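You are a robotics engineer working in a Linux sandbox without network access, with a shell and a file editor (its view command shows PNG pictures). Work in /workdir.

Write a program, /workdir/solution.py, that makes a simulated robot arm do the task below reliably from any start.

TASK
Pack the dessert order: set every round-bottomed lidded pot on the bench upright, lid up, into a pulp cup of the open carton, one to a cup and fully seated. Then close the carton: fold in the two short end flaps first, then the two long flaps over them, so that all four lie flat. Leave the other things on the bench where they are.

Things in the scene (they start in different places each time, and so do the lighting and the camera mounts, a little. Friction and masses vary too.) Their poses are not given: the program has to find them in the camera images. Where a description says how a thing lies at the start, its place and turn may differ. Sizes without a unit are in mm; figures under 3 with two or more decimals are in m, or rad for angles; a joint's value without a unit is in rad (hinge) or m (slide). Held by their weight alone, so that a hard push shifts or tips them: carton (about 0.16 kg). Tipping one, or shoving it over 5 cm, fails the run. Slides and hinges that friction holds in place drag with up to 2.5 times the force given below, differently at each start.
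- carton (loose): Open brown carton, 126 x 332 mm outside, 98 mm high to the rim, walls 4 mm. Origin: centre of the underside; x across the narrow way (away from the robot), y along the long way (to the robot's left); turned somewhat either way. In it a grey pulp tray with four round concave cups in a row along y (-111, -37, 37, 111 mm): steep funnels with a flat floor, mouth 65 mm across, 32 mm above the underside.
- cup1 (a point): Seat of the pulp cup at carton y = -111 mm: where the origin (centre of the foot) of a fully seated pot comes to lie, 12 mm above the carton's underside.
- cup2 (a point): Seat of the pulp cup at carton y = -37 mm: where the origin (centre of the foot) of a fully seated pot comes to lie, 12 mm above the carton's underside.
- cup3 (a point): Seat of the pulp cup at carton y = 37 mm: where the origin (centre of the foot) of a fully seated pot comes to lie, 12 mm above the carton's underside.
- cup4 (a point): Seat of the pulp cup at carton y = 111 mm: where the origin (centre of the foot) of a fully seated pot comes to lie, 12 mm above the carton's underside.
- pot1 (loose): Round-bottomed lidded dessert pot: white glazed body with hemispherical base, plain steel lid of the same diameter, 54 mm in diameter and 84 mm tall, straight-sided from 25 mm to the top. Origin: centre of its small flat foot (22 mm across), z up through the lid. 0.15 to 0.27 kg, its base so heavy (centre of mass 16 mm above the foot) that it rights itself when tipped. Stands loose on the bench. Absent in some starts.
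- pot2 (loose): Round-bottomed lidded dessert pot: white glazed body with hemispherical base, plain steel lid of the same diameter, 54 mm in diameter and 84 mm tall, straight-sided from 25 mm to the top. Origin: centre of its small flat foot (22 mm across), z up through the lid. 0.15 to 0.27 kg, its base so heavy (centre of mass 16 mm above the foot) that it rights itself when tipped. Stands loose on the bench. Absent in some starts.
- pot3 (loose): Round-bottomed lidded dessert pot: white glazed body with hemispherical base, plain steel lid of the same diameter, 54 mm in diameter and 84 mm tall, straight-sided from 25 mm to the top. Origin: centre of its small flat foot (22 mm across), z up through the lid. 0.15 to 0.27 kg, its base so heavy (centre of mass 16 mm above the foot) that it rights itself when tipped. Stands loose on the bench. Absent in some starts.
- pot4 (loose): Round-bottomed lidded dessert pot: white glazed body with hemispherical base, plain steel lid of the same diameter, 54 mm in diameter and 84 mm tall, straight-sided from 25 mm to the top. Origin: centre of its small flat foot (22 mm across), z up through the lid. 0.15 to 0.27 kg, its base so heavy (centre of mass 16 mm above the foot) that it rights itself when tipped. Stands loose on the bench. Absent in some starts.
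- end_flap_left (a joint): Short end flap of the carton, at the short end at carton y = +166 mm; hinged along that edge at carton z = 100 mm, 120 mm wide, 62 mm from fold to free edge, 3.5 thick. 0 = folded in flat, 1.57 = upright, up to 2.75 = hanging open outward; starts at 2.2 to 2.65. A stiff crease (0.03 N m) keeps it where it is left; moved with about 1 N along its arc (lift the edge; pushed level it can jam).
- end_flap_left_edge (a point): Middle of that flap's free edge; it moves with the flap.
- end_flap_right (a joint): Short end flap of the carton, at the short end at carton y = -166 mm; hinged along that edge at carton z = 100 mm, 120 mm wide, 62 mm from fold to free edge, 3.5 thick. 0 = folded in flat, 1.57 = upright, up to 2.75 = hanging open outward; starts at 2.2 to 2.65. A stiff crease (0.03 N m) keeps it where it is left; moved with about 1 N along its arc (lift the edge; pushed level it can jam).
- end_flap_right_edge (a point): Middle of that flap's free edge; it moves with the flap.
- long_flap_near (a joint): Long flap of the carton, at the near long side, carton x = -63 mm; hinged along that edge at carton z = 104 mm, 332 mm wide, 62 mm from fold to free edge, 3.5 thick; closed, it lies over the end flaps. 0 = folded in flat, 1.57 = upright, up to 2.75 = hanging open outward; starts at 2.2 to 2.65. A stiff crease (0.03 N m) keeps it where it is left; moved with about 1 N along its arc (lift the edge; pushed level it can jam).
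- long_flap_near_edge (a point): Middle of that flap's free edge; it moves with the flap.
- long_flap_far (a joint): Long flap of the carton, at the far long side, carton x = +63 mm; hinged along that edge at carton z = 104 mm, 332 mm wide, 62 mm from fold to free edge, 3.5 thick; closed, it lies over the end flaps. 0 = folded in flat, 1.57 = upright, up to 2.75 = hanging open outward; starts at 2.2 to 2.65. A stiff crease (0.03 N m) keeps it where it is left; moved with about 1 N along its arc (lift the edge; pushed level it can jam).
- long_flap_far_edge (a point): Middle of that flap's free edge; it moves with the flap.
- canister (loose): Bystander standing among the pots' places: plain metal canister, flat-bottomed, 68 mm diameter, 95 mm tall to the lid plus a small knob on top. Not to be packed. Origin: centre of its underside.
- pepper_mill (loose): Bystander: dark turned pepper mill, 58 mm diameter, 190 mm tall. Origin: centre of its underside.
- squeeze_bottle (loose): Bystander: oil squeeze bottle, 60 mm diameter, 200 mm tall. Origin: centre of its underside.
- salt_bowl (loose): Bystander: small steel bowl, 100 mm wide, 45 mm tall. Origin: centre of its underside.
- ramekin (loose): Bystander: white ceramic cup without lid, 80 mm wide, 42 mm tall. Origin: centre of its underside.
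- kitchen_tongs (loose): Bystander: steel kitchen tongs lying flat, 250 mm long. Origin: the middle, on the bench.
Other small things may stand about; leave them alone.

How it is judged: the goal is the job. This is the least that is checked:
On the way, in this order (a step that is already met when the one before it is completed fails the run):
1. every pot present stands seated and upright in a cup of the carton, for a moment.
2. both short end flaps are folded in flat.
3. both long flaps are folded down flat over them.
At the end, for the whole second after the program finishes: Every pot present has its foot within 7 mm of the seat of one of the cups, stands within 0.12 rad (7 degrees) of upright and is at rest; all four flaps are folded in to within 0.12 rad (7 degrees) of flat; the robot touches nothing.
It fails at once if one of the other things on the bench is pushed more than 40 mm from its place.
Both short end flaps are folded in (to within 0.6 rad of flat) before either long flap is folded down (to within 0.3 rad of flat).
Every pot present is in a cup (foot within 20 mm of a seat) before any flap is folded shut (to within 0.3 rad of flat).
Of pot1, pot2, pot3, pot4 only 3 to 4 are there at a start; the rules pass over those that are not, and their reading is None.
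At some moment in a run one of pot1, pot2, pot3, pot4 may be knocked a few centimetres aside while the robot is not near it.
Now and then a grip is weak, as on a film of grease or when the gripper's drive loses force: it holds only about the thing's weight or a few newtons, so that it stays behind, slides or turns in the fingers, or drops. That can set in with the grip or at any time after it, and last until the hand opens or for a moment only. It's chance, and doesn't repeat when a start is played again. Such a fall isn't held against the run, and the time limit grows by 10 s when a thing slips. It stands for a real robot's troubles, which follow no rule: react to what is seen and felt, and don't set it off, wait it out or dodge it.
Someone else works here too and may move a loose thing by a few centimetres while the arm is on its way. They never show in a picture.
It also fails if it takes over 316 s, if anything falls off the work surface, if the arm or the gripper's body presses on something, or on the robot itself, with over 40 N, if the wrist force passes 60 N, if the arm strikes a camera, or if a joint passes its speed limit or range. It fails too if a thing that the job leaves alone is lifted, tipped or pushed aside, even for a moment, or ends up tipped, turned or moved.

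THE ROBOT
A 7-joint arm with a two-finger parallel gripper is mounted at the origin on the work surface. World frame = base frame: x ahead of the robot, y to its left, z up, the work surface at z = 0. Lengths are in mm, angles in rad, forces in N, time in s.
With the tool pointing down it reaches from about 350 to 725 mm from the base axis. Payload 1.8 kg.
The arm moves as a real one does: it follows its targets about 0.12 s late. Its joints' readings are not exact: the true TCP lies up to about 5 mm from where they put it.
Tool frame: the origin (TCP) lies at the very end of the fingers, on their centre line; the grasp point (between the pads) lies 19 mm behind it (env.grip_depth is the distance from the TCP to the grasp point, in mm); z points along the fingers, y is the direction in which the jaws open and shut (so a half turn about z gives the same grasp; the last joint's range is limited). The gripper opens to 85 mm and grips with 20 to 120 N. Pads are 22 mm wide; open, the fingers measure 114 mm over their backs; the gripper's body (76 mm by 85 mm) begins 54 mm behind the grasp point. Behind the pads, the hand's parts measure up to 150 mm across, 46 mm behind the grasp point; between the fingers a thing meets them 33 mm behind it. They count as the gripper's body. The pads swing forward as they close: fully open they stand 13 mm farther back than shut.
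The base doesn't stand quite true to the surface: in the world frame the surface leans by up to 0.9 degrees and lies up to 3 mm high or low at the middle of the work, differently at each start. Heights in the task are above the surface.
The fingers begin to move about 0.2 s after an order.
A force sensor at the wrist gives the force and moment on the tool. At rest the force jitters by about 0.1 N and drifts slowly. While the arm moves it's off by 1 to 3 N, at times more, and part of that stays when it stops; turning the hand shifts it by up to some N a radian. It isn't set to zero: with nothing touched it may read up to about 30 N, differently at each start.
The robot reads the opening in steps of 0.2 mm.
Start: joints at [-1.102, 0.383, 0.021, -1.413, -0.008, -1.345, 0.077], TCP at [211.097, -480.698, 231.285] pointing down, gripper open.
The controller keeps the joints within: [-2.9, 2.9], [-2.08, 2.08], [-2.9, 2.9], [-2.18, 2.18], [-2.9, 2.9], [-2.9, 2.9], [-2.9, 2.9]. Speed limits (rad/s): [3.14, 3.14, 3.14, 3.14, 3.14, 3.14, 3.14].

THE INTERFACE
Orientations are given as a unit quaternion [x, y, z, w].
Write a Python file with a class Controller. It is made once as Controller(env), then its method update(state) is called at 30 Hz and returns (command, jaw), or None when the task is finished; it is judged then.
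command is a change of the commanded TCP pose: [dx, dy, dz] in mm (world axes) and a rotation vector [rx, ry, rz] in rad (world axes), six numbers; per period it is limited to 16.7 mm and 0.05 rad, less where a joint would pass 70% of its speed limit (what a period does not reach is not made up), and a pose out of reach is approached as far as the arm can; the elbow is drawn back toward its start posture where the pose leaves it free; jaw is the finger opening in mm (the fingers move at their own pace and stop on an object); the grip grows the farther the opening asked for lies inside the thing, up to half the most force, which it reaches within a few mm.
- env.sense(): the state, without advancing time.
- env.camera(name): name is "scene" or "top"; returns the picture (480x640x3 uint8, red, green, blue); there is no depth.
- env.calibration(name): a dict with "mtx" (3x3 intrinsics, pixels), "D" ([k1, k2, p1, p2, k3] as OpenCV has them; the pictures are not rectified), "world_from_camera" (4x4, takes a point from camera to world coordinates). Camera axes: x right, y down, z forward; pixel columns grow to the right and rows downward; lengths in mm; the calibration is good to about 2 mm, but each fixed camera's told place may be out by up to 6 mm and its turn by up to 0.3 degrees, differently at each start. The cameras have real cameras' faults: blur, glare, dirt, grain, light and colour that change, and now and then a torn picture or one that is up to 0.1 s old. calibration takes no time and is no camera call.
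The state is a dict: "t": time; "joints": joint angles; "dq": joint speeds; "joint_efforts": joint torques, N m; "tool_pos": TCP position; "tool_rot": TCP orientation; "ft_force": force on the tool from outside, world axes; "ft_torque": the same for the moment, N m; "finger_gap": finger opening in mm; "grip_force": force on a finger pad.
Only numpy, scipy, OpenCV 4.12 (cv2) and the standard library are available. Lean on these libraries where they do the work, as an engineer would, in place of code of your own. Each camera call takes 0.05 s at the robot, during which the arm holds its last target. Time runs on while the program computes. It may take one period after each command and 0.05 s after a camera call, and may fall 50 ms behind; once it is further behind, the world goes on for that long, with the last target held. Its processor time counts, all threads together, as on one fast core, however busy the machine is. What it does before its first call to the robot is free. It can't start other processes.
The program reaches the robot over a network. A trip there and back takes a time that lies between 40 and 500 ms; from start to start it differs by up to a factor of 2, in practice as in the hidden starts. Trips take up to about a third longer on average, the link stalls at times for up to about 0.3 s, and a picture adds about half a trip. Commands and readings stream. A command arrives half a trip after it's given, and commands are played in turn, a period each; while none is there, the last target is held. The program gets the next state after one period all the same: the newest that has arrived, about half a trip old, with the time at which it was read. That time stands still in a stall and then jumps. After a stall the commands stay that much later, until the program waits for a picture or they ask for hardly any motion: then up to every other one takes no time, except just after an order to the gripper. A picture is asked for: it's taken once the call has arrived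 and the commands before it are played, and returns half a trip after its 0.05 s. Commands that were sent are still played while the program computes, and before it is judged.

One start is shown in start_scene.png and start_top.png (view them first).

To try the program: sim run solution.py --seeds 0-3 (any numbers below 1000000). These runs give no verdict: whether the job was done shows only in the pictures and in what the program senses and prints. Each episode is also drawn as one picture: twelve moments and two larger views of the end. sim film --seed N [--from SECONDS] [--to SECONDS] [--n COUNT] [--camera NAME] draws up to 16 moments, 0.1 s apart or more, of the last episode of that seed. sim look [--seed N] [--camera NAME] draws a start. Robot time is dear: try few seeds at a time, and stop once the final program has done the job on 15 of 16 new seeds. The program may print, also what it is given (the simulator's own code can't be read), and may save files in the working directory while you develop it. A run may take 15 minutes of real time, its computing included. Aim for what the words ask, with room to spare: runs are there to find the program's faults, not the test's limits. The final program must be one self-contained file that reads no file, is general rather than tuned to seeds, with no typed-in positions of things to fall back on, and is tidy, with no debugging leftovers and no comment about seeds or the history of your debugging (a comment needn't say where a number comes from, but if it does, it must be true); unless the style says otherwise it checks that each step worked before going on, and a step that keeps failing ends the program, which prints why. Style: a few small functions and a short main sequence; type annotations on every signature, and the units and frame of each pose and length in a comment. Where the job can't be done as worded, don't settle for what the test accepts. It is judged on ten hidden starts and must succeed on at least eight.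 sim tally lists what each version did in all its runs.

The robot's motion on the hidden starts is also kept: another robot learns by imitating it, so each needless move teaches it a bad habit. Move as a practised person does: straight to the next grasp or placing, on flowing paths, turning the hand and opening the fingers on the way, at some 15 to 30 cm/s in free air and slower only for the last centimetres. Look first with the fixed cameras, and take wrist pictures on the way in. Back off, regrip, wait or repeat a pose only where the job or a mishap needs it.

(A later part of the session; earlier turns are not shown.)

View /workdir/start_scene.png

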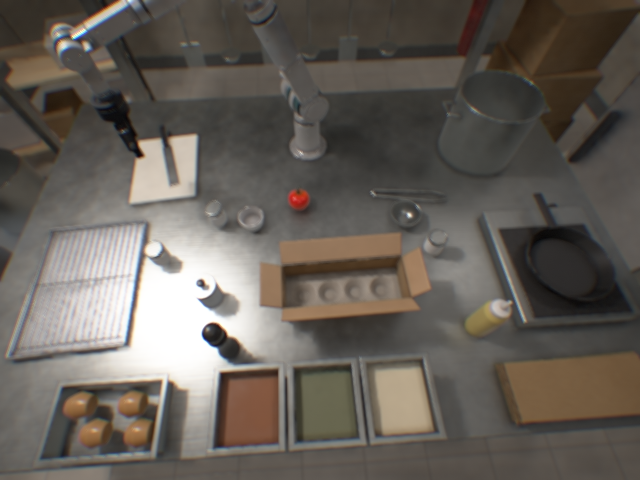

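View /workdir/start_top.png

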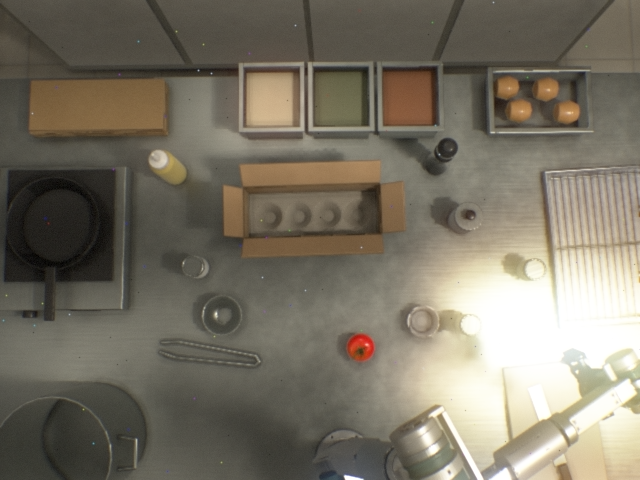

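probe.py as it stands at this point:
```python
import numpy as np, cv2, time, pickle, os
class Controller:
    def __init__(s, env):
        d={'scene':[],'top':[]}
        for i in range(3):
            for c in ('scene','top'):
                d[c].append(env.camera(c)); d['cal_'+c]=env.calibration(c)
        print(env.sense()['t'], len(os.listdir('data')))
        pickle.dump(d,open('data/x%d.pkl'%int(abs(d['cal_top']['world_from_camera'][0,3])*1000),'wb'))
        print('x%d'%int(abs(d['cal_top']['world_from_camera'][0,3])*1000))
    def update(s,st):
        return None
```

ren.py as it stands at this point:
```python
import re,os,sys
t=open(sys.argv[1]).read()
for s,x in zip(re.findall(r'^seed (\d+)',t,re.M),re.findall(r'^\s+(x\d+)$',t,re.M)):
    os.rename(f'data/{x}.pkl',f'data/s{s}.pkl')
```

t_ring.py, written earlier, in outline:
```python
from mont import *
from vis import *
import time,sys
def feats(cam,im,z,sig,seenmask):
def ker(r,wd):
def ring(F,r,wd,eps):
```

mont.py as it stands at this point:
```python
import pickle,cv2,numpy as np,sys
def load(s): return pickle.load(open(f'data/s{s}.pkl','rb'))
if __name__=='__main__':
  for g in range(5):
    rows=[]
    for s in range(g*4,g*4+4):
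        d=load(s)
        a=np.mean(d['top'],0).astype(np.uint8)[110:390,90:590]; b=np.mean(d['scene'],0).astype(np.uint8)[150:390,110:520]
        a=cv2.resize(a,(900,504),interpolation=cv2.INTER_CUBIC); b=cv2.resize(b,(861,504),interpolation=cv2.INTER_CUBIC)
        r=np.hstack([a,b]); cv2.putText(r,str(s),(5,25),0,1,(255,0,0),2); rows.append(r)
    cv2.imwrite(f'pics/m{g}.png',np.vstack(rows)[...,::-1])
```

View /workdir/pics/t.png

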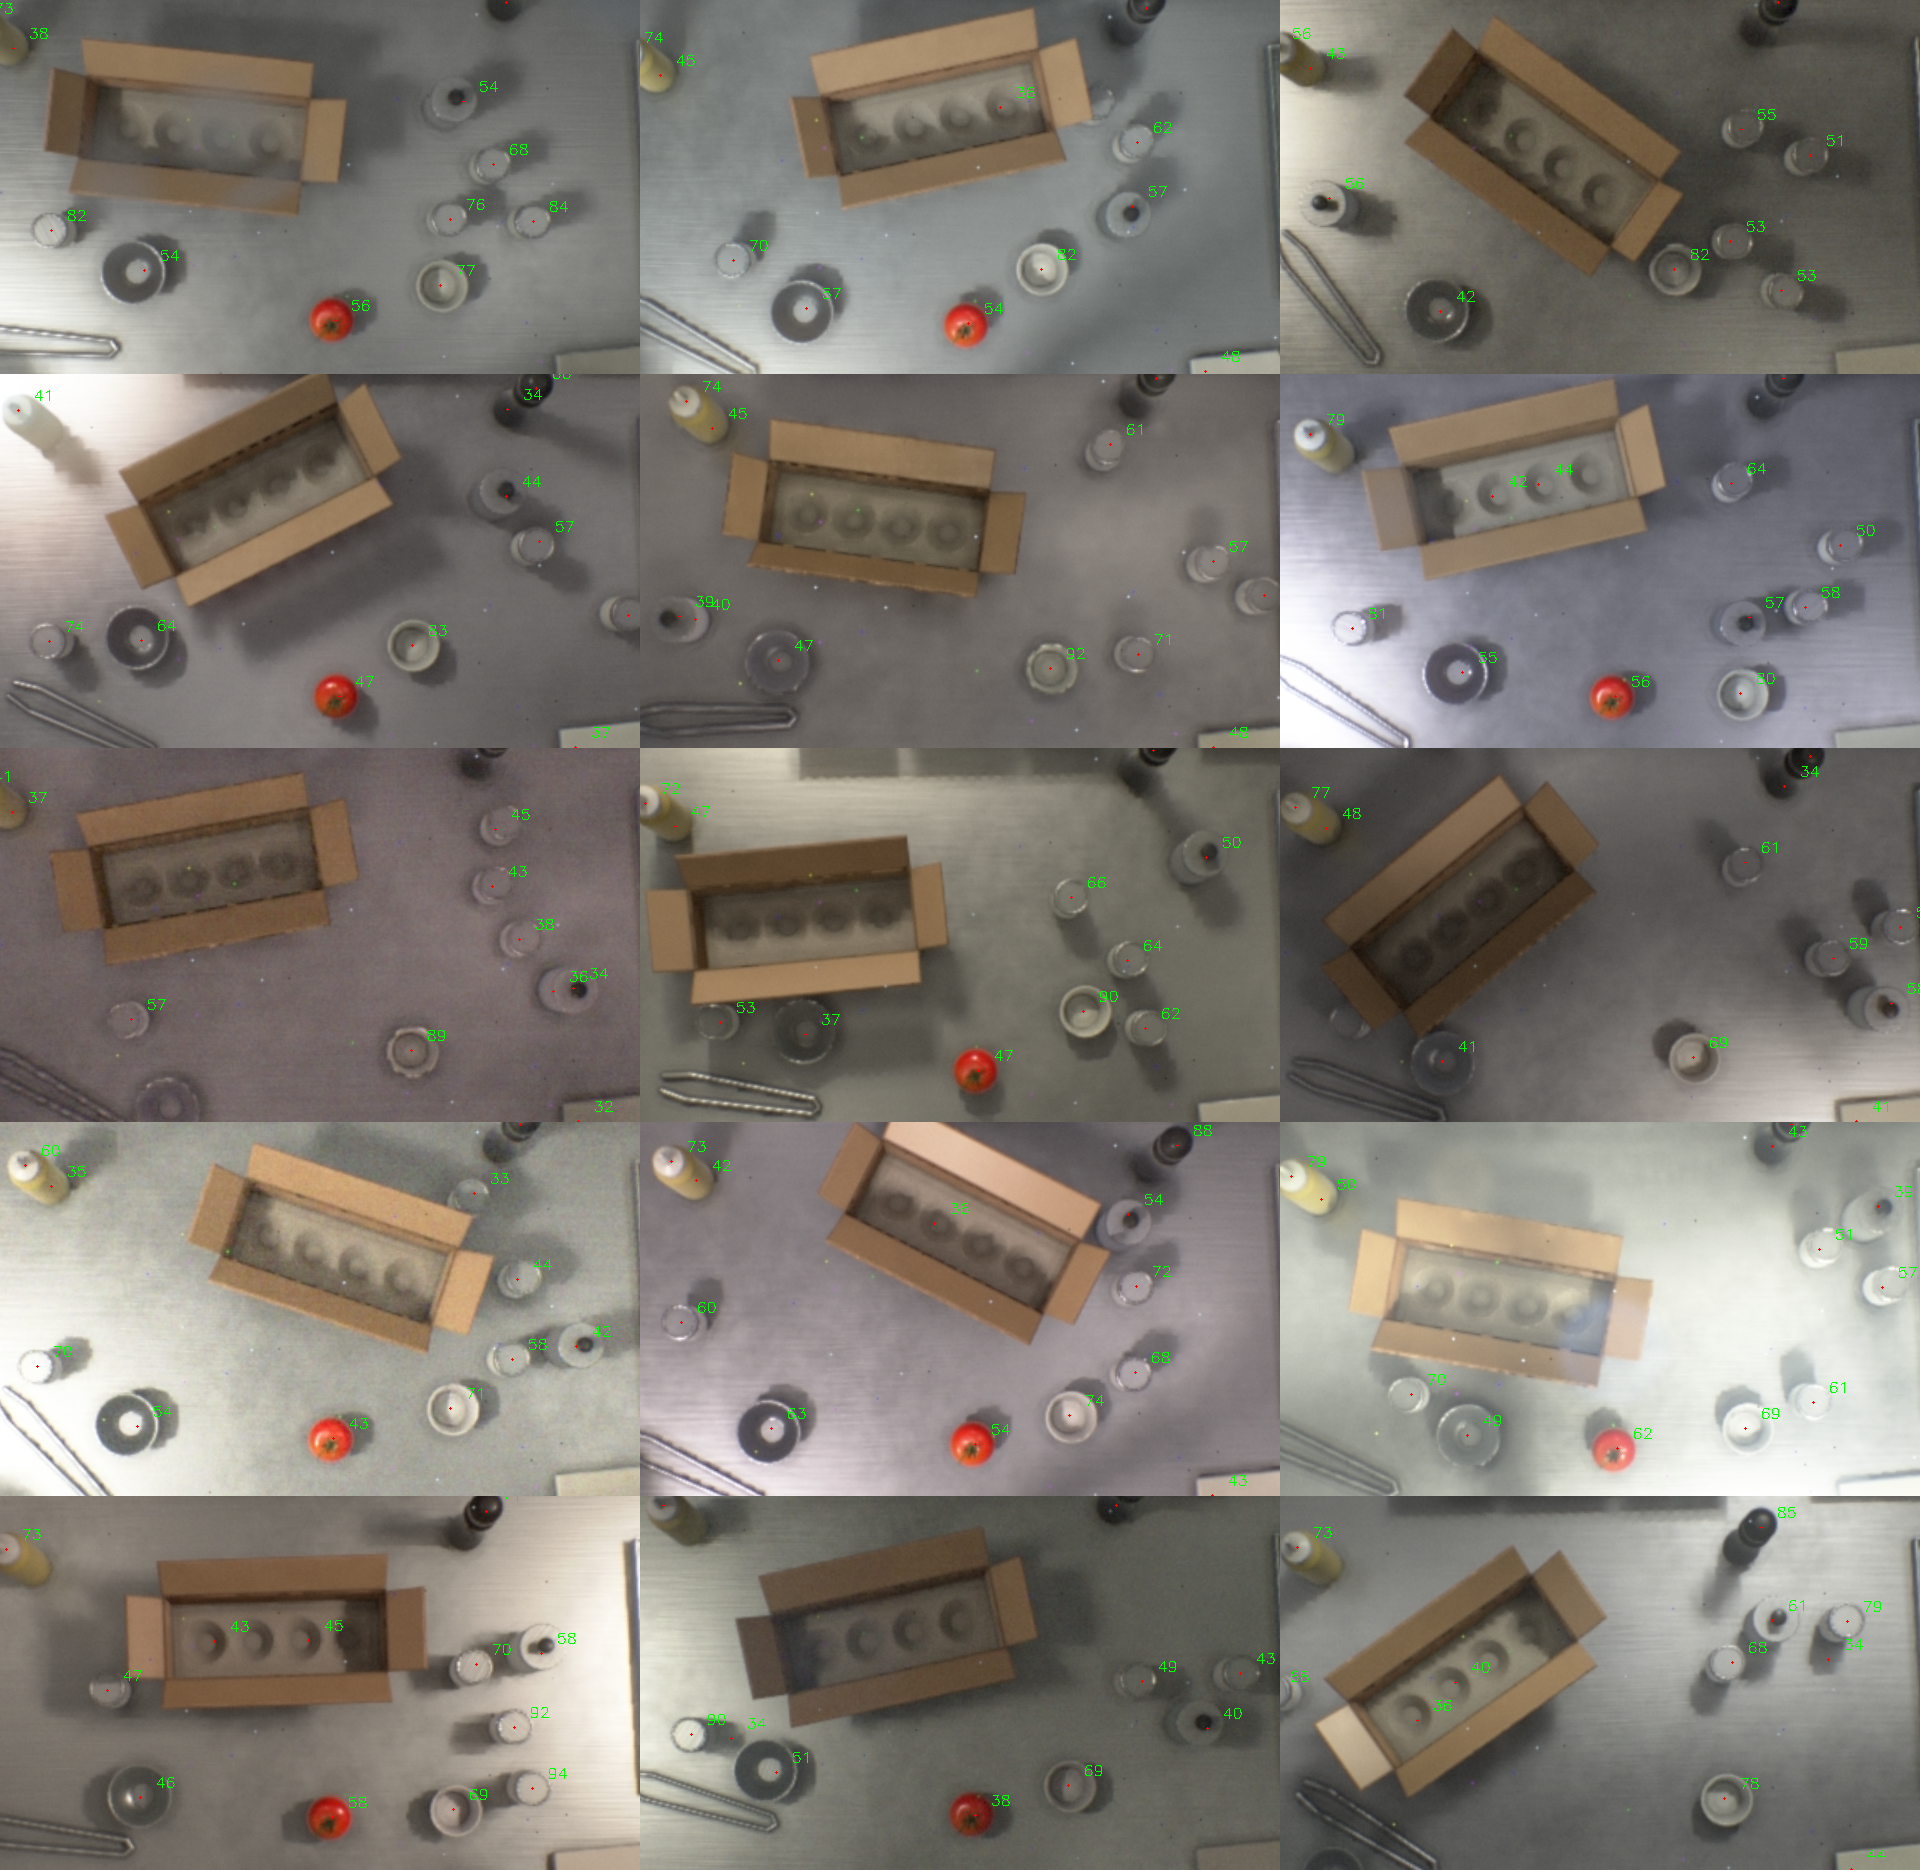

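```bash
cd /workdir; sim run probe.py --seeds 20-59 > probe.log; python3 ren.py probe.log; grep -c ran probe.log
cat > t_all.py <<'E'
from t_ring import *
import pickle
out={}
for g in range(3):
  tiles=[]
  for s in range(g*20,g*20+20):
    d=load(s); cams=[Camera(d['cal_'+c]) for c in('top','scene')]
    ims=[np.median(d[c],0).astype(np.uint8) for c in('top','scene')]
    br=[brownness(i) for i in ims]
    c2,sh,n2,e2=fit_carton(cams,br,fit_carton(cams[:1],br[:1],find_carton(cams[0],br[0]))[0],True); cams[1].pos-=sh
    print(s,c2.pos,round(c2.yaw,2),c2.angles,sh,n2,round(e2,2))
    out[s]=(cams,ims,c2)
    im=ims[0][115:395,110:570].copy(); im=np.clip(im*(130/np.median(im)),0,255).astype(np.uint8); cv2.putText(im,str(s),(5,25),0,1,(255,0,0),2); tiles.append(im)
  cv2.imwrite(f'pics/m{g}.png',np.vstack([np.hstack(tiles[i:i+4]) for i in range(0,20,4)])[...,::-1])
pickle.dump(out,open('data/fit.pkl','wb'))
E
OMP_NUM_THREADS=1 python3 t_all.py | tail -40
```

View /workdir/pics/m1.png

View /workdir/pics/m2.png

```text
40
20 [564.43 110.27   0.  ] 0.17 [2.39 2.43 2.38 2.26] [-0.15  3.63 -1.17] [(205, 209), (215, 228)] 0.18
21 [582.4  136.53   0.  ] -0.29 [2.26 2.5  2.52 2.54] [-5.97 -6.54  5.33] [(232, 239), (183, 209)] 0.19
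22 [556.18 145.59  -0.  ] -0.05 [2.47 2.51 2.56 2.6 ] [-1.05  3.97  1.58] [(238, 248), (208, 225)] 0.22
23 [574.55  98.86   0.  ] -0.38 [2.38 2.4  2.53 2.38] [-4.1   5.38  3.86] [(233, 246), (194, 207)] 0.14
24 [505.42 140.48  -0.  ] -0.14 [2.36 2.41 2.32 2.26] [ 0.73 -6.26 -1.44] [(235, 250), (204, 223)] 0.19
25 [585.43 128.26  -0.  ] 0.08 [2.3  2.26 2.55 2.46] [ 5.56 -2.67 -0.31] [(237, 239), (236, 249)] 0.21
26 [524.07 119.66  -0.  ] 0.17 [2.46 2.51 2.45 2.46] [ 5.5   4.93 -6.14] [(211, 212), (201, 216)] 0.15
27 [587.23  70.23   0.  ] -0.06 [2.29 2.31 2.31 2.51] [-2.57  5.87  2.85] [(201, 208), (194, 206)] 0.17
28 [552.9  137.38   0.  ] -0.02 [2.52 2.62 2.51 2.48] [ 3.06 -1.06  4.89] [(244, 247), (203, 216)] 0.21
29 [569.72 133.94  -0.  ] -0.21 [2.36 2.31 2.28 2.41] [ 5.07 -2.84 -2.42] [(236, 248), (184, 208)] 0.21
30 [584.82  54.64  -0.  ] 0.38 [2.57 2.52 2.58 2.43] [ 5.48  2.78 -2.08] [(198, 212), (208, 222)] 0.2
31 [527.18  90.65   0.  ] 0.23 [2.33 2.38 2.38 2.49] [-12.06  -1.34   3.09] [(190, 207), (207, 223)] 0.21
32 [564.76 125.45   0.  ] -0.17 [2.37 2.59 2.47 2.61] [ -5.1  -11.03   1.69] [(234, 245), (194, 209)] 0.23
33 [555.56 -33.62   0.  ] -0.32 [2.27 2.36 2.32 2.55] [-2.31 -1.49 -0.19] [(202, 204), (219, 234)] 0.21
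34 [529.43  97.08   0.  ] -0.05 [2.45 2.61 2.41 2.48] [3.03 3.24 3.83] [(206, 213), (191, 203)] 0.19
35 [537.68  17.68   0.  ] -0.05 [2.38 2.31 2.47 2.3 ] [-2.97 -5.24 -2.24] [(195, 207), (208, 221)] 0.13
36 [583.55  13.12   0.  ] -0.18 [2.52 2.37 2.41 2.48] [1.39 4.52 2.23] [(198, 208), (196, 210)] 0.18
37 [607.38  -2.7    0.  ] 0.34 [2.5  2.54 2.51 2.28] [ 0.7   2.17 -1.28] [(245, 247), (196, 210)] 0.24
38 [572.7   83.11   0.  ] 0.12 [2.27 2.31 2.29 2.37] [-6.09 -8.75  3.52] [(201, 208), (229, 245)] 0.2
39 [517.01 116.7    0.  ] 0.03 [2.57 2.56 2.4  2.46] [4.34 4.75 3.59] [(182, 229), (222, 241)] 0.19
40 [592.38  44.13  -0.  ] -0.13 [2.28 2.25 2.44 2.38] [ 6.91  8.34 -3.09] [(202, 210), (184, 204)] 0.2
41 [603.98 100.53   0.  ] 0.47 [2.43 2.55 2.53 2.27] [ 2.72 -3.54  1.98] [(195, 211), (186, 206)] 0.16
42 [569.86  -1.11   0.  ] -0.07 [2.32 2.33 2.28 2.57] [-0.17  1.57  3.97] [(200, 206), (185, 199)] 0.17
43 [575.35  45.66   0.  ] 0.38 [2.39 2.31 2.41 2.44] [-1.89  1.24 -0.04] [(205, 207), (187, 212)] 0.18
44 [611.06 -21.03   0.  ] 0.11 [2.54 2.42 2.4  2.51] [ 1.47 -1.22  2.8 ] [(216, 218), (182, 199)] 0.17
45 [559.42  76.52   0.  ] -0.0 [2.5  2.53 2.39 2.41] [-10.22   4.14   3.3 ] [(208, 210), (194, 209)] 0.23
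46 [548.    40.96  -0.  ] -0.24 [2.35 2.44 2.32 2.28] [-1.47  1.82 -1.13] [(199, 210), (202, 214)] 0.13
47 [539.74 106.37   0.  ] -0.15 [2.28 2.6  2.45 2.55] [-4.11 -9.11  3.28] [(219, 235), (197, 211)] 0.18
48 [543.85 174.02  -0.  ] -0.08 [2.38 2.31 2.43 2.61] [-2.41  1.36 -0.72] [(244, 250), (227, 245)] 0.22
49 [560.23 196.02   0.  ] 0.04 [2.25 2.65 2.39 2.5 ] [-1.97  2.69  5.67] [(238, 241), (192, 213)] 0.23
50 [563.43 118.89  -0.  ] -0.01 [2.41 2.6  2.34 2.39] [4.1  8.96 0.39] [(244, 247), (208, 226)] 0.19
51 [568.53  46.16   0.  ] -0.02 [2.45 2.25 2.4  2.27] [ -7.6  -11.08  -0.29] [(201, 205), (165, 216)] 0.19
52 [548.22  85.98   0.  ] -0.16 [2.39 2.45 2.45 2.35] [-1.76  8.85  1.14] [(215, 225), (205, 219)] 0.13
53 [501.54 187.08   0.  ] 0.31 [2.46 2.55 2.41 2.6 ] [ 4.   10.39  3.29] [(242, 246), (167, 188)] 0.2
54 [512.61 161.14   0.  ] -0.11 [2.44 2.36 2.57 2.56] [-3.75  1.94  1.27] [(253, 255), (205, 220)] 0.24
55 [590.67  -7.37  -0.  ] -0.05 [2.31 2.51 2.39 2.31] [ 5.34 -4.59 -3.7 ] [(203, 205), (189, 208)] 0.2
56 [546.67  66.45  -0.  ] 0.16 [2.43 2.44 2.55 2.38] [-2.03  6.51 -3.27] [(202, 209), (219, 241)] 0.14
57 [549.04 114.32   0.  ] -0.21 [2.35 2.49 2.52 2.53] [-9.18 -4.91 -0.98] [(244, 245), (187, 201)] 0.24
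58 [526.86 169.24   0.  ] -0.19 [2.32 2.59 2.58 2.53] [-4.09  0.98  1.84] [(225, 245), (197, 212)] 0.19
59 [539.31 138.51   0.  ] -0.17 [2.33 2.38 2.35 2.46] [-6.61  0.13  6.11] [(232, 243), (191, 207)] 0.19
```

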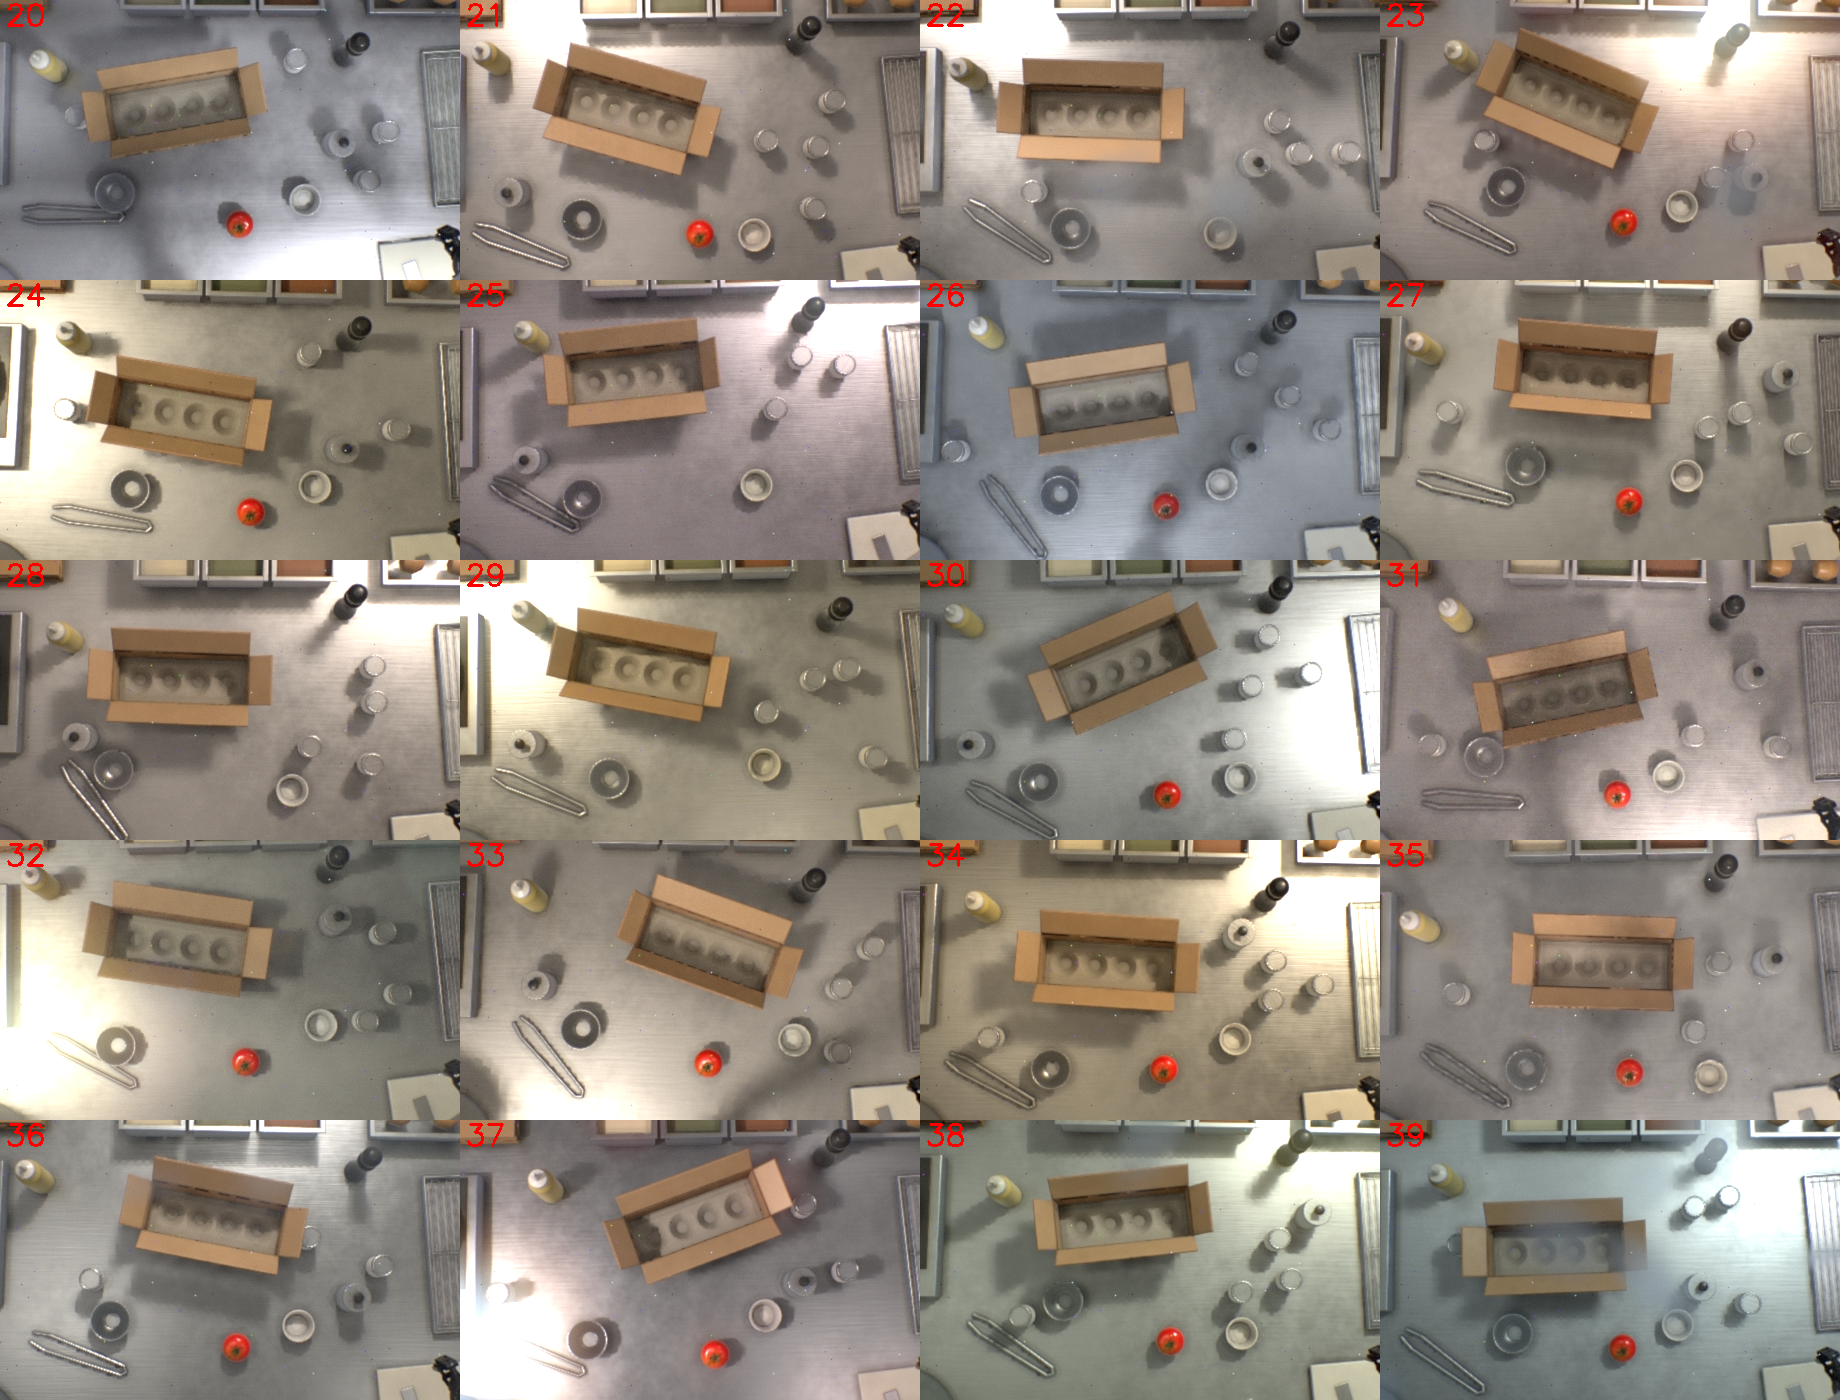

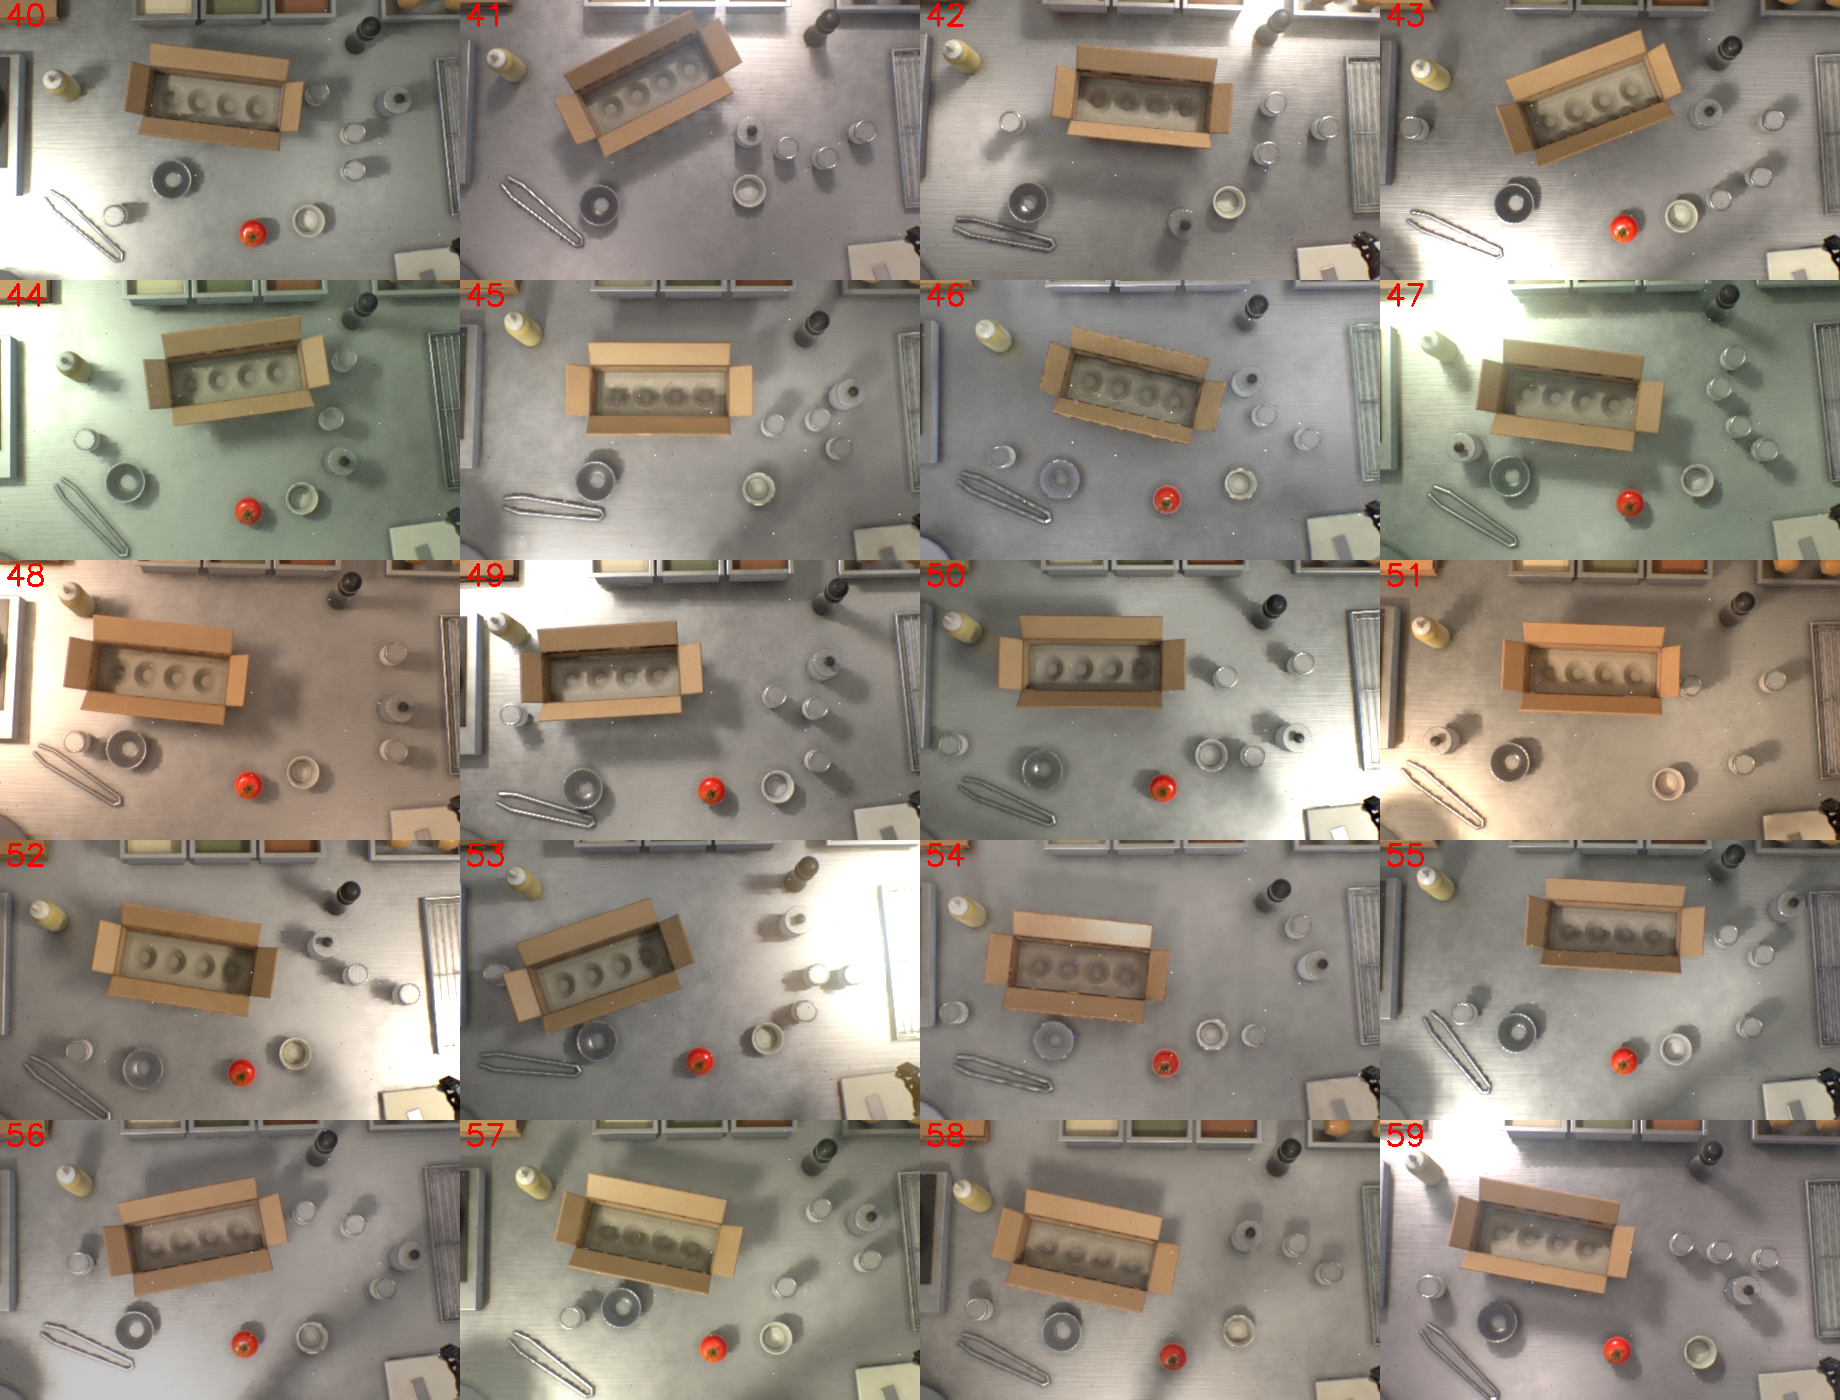

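```bash
cd /workdir; cat > t_cand.py <<'E'
from t_ring import *
import pickle
fit=pickle.load(open('data/fit.pkl','rb'))
def local(c,p):
    d=p-c.pos; cs,sn=np.cos(c.yaw),np.sin(c.yaw); return np.stack([d[...,0]*cs+d[...,1]*sn,d[...,1]*cs-d[...,0]*sn],-1)
tiles=[]; C=[]
for s,(cams,ims,c2) in fit.items():
    seen=[((cv2.dilate(silhouette(c,c2.faces()[::2]),np.ones((4,4)))==0)).astype(np.float32) for c in cams]
    F=feats(cams[0],ims[0],84,1.8,seen[0]); sc,vis=ring(F,24.5,1.5,4)
    F2=feats(cams[1],ims[1],84,3,seen[1]); sc2,vis2=ring(F2,25,2,4)
    G=F[0]; l=abs(local(c2,G)); ok=~((l[...,0]<85)&(l[...,1]<188))&(np.hypot(G[...,0],G[...,1])<740)&(np.hypot(G[...,0],G[...,1])>320)
    q=sc/np.sqrt(np.maximum(vis,.3))*ok
    for p,v in peaks(q,G,13):
        if v<.25: continue
        i=tuple(np.round((p[:2]-G[0,0,:2])/ST).astype(int))
        C.append((s,p,v,vis[i],sc2[i],vis2[i]))
        pat=[]
        for cam,im in zip(cams,ims):
            a=sample(im,cam.project(grid(p-54,p+53.9,1.8,84)))[::-1,::-1].astype(np.float32)
            a=np.clip((a-a.mean())/(a.std()+4)*45+128,0,255).astype(np.uint8); pat.append(a)
        t=np.vstack([np.zeros((12,120,3),np.uint8),np.hstack(pat)]); cv2.putText(t,'%d s%d %d %d'%(len(C)-1,s,v*100,sc2[i]*100),(0,10),0,.38,(255,255,0)); tiles.append(t)
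pickle.dump(C,open('data/cand.pkl','wb'))
print(len(C))
while len(tiles)%(15*25): tiles.append(tiles[0]*0)
for g in range(len(tiles)//375):
    cv2.imwrite(f'pics/m{g}.png',np.vstack([np.hstack(tiles[i:i+15]) for i in range(g*375,g*375+375,15)])[...,::-1])
E
python3 t_cand.py
```

View /workdir/pics/m0.png

```text
774
```

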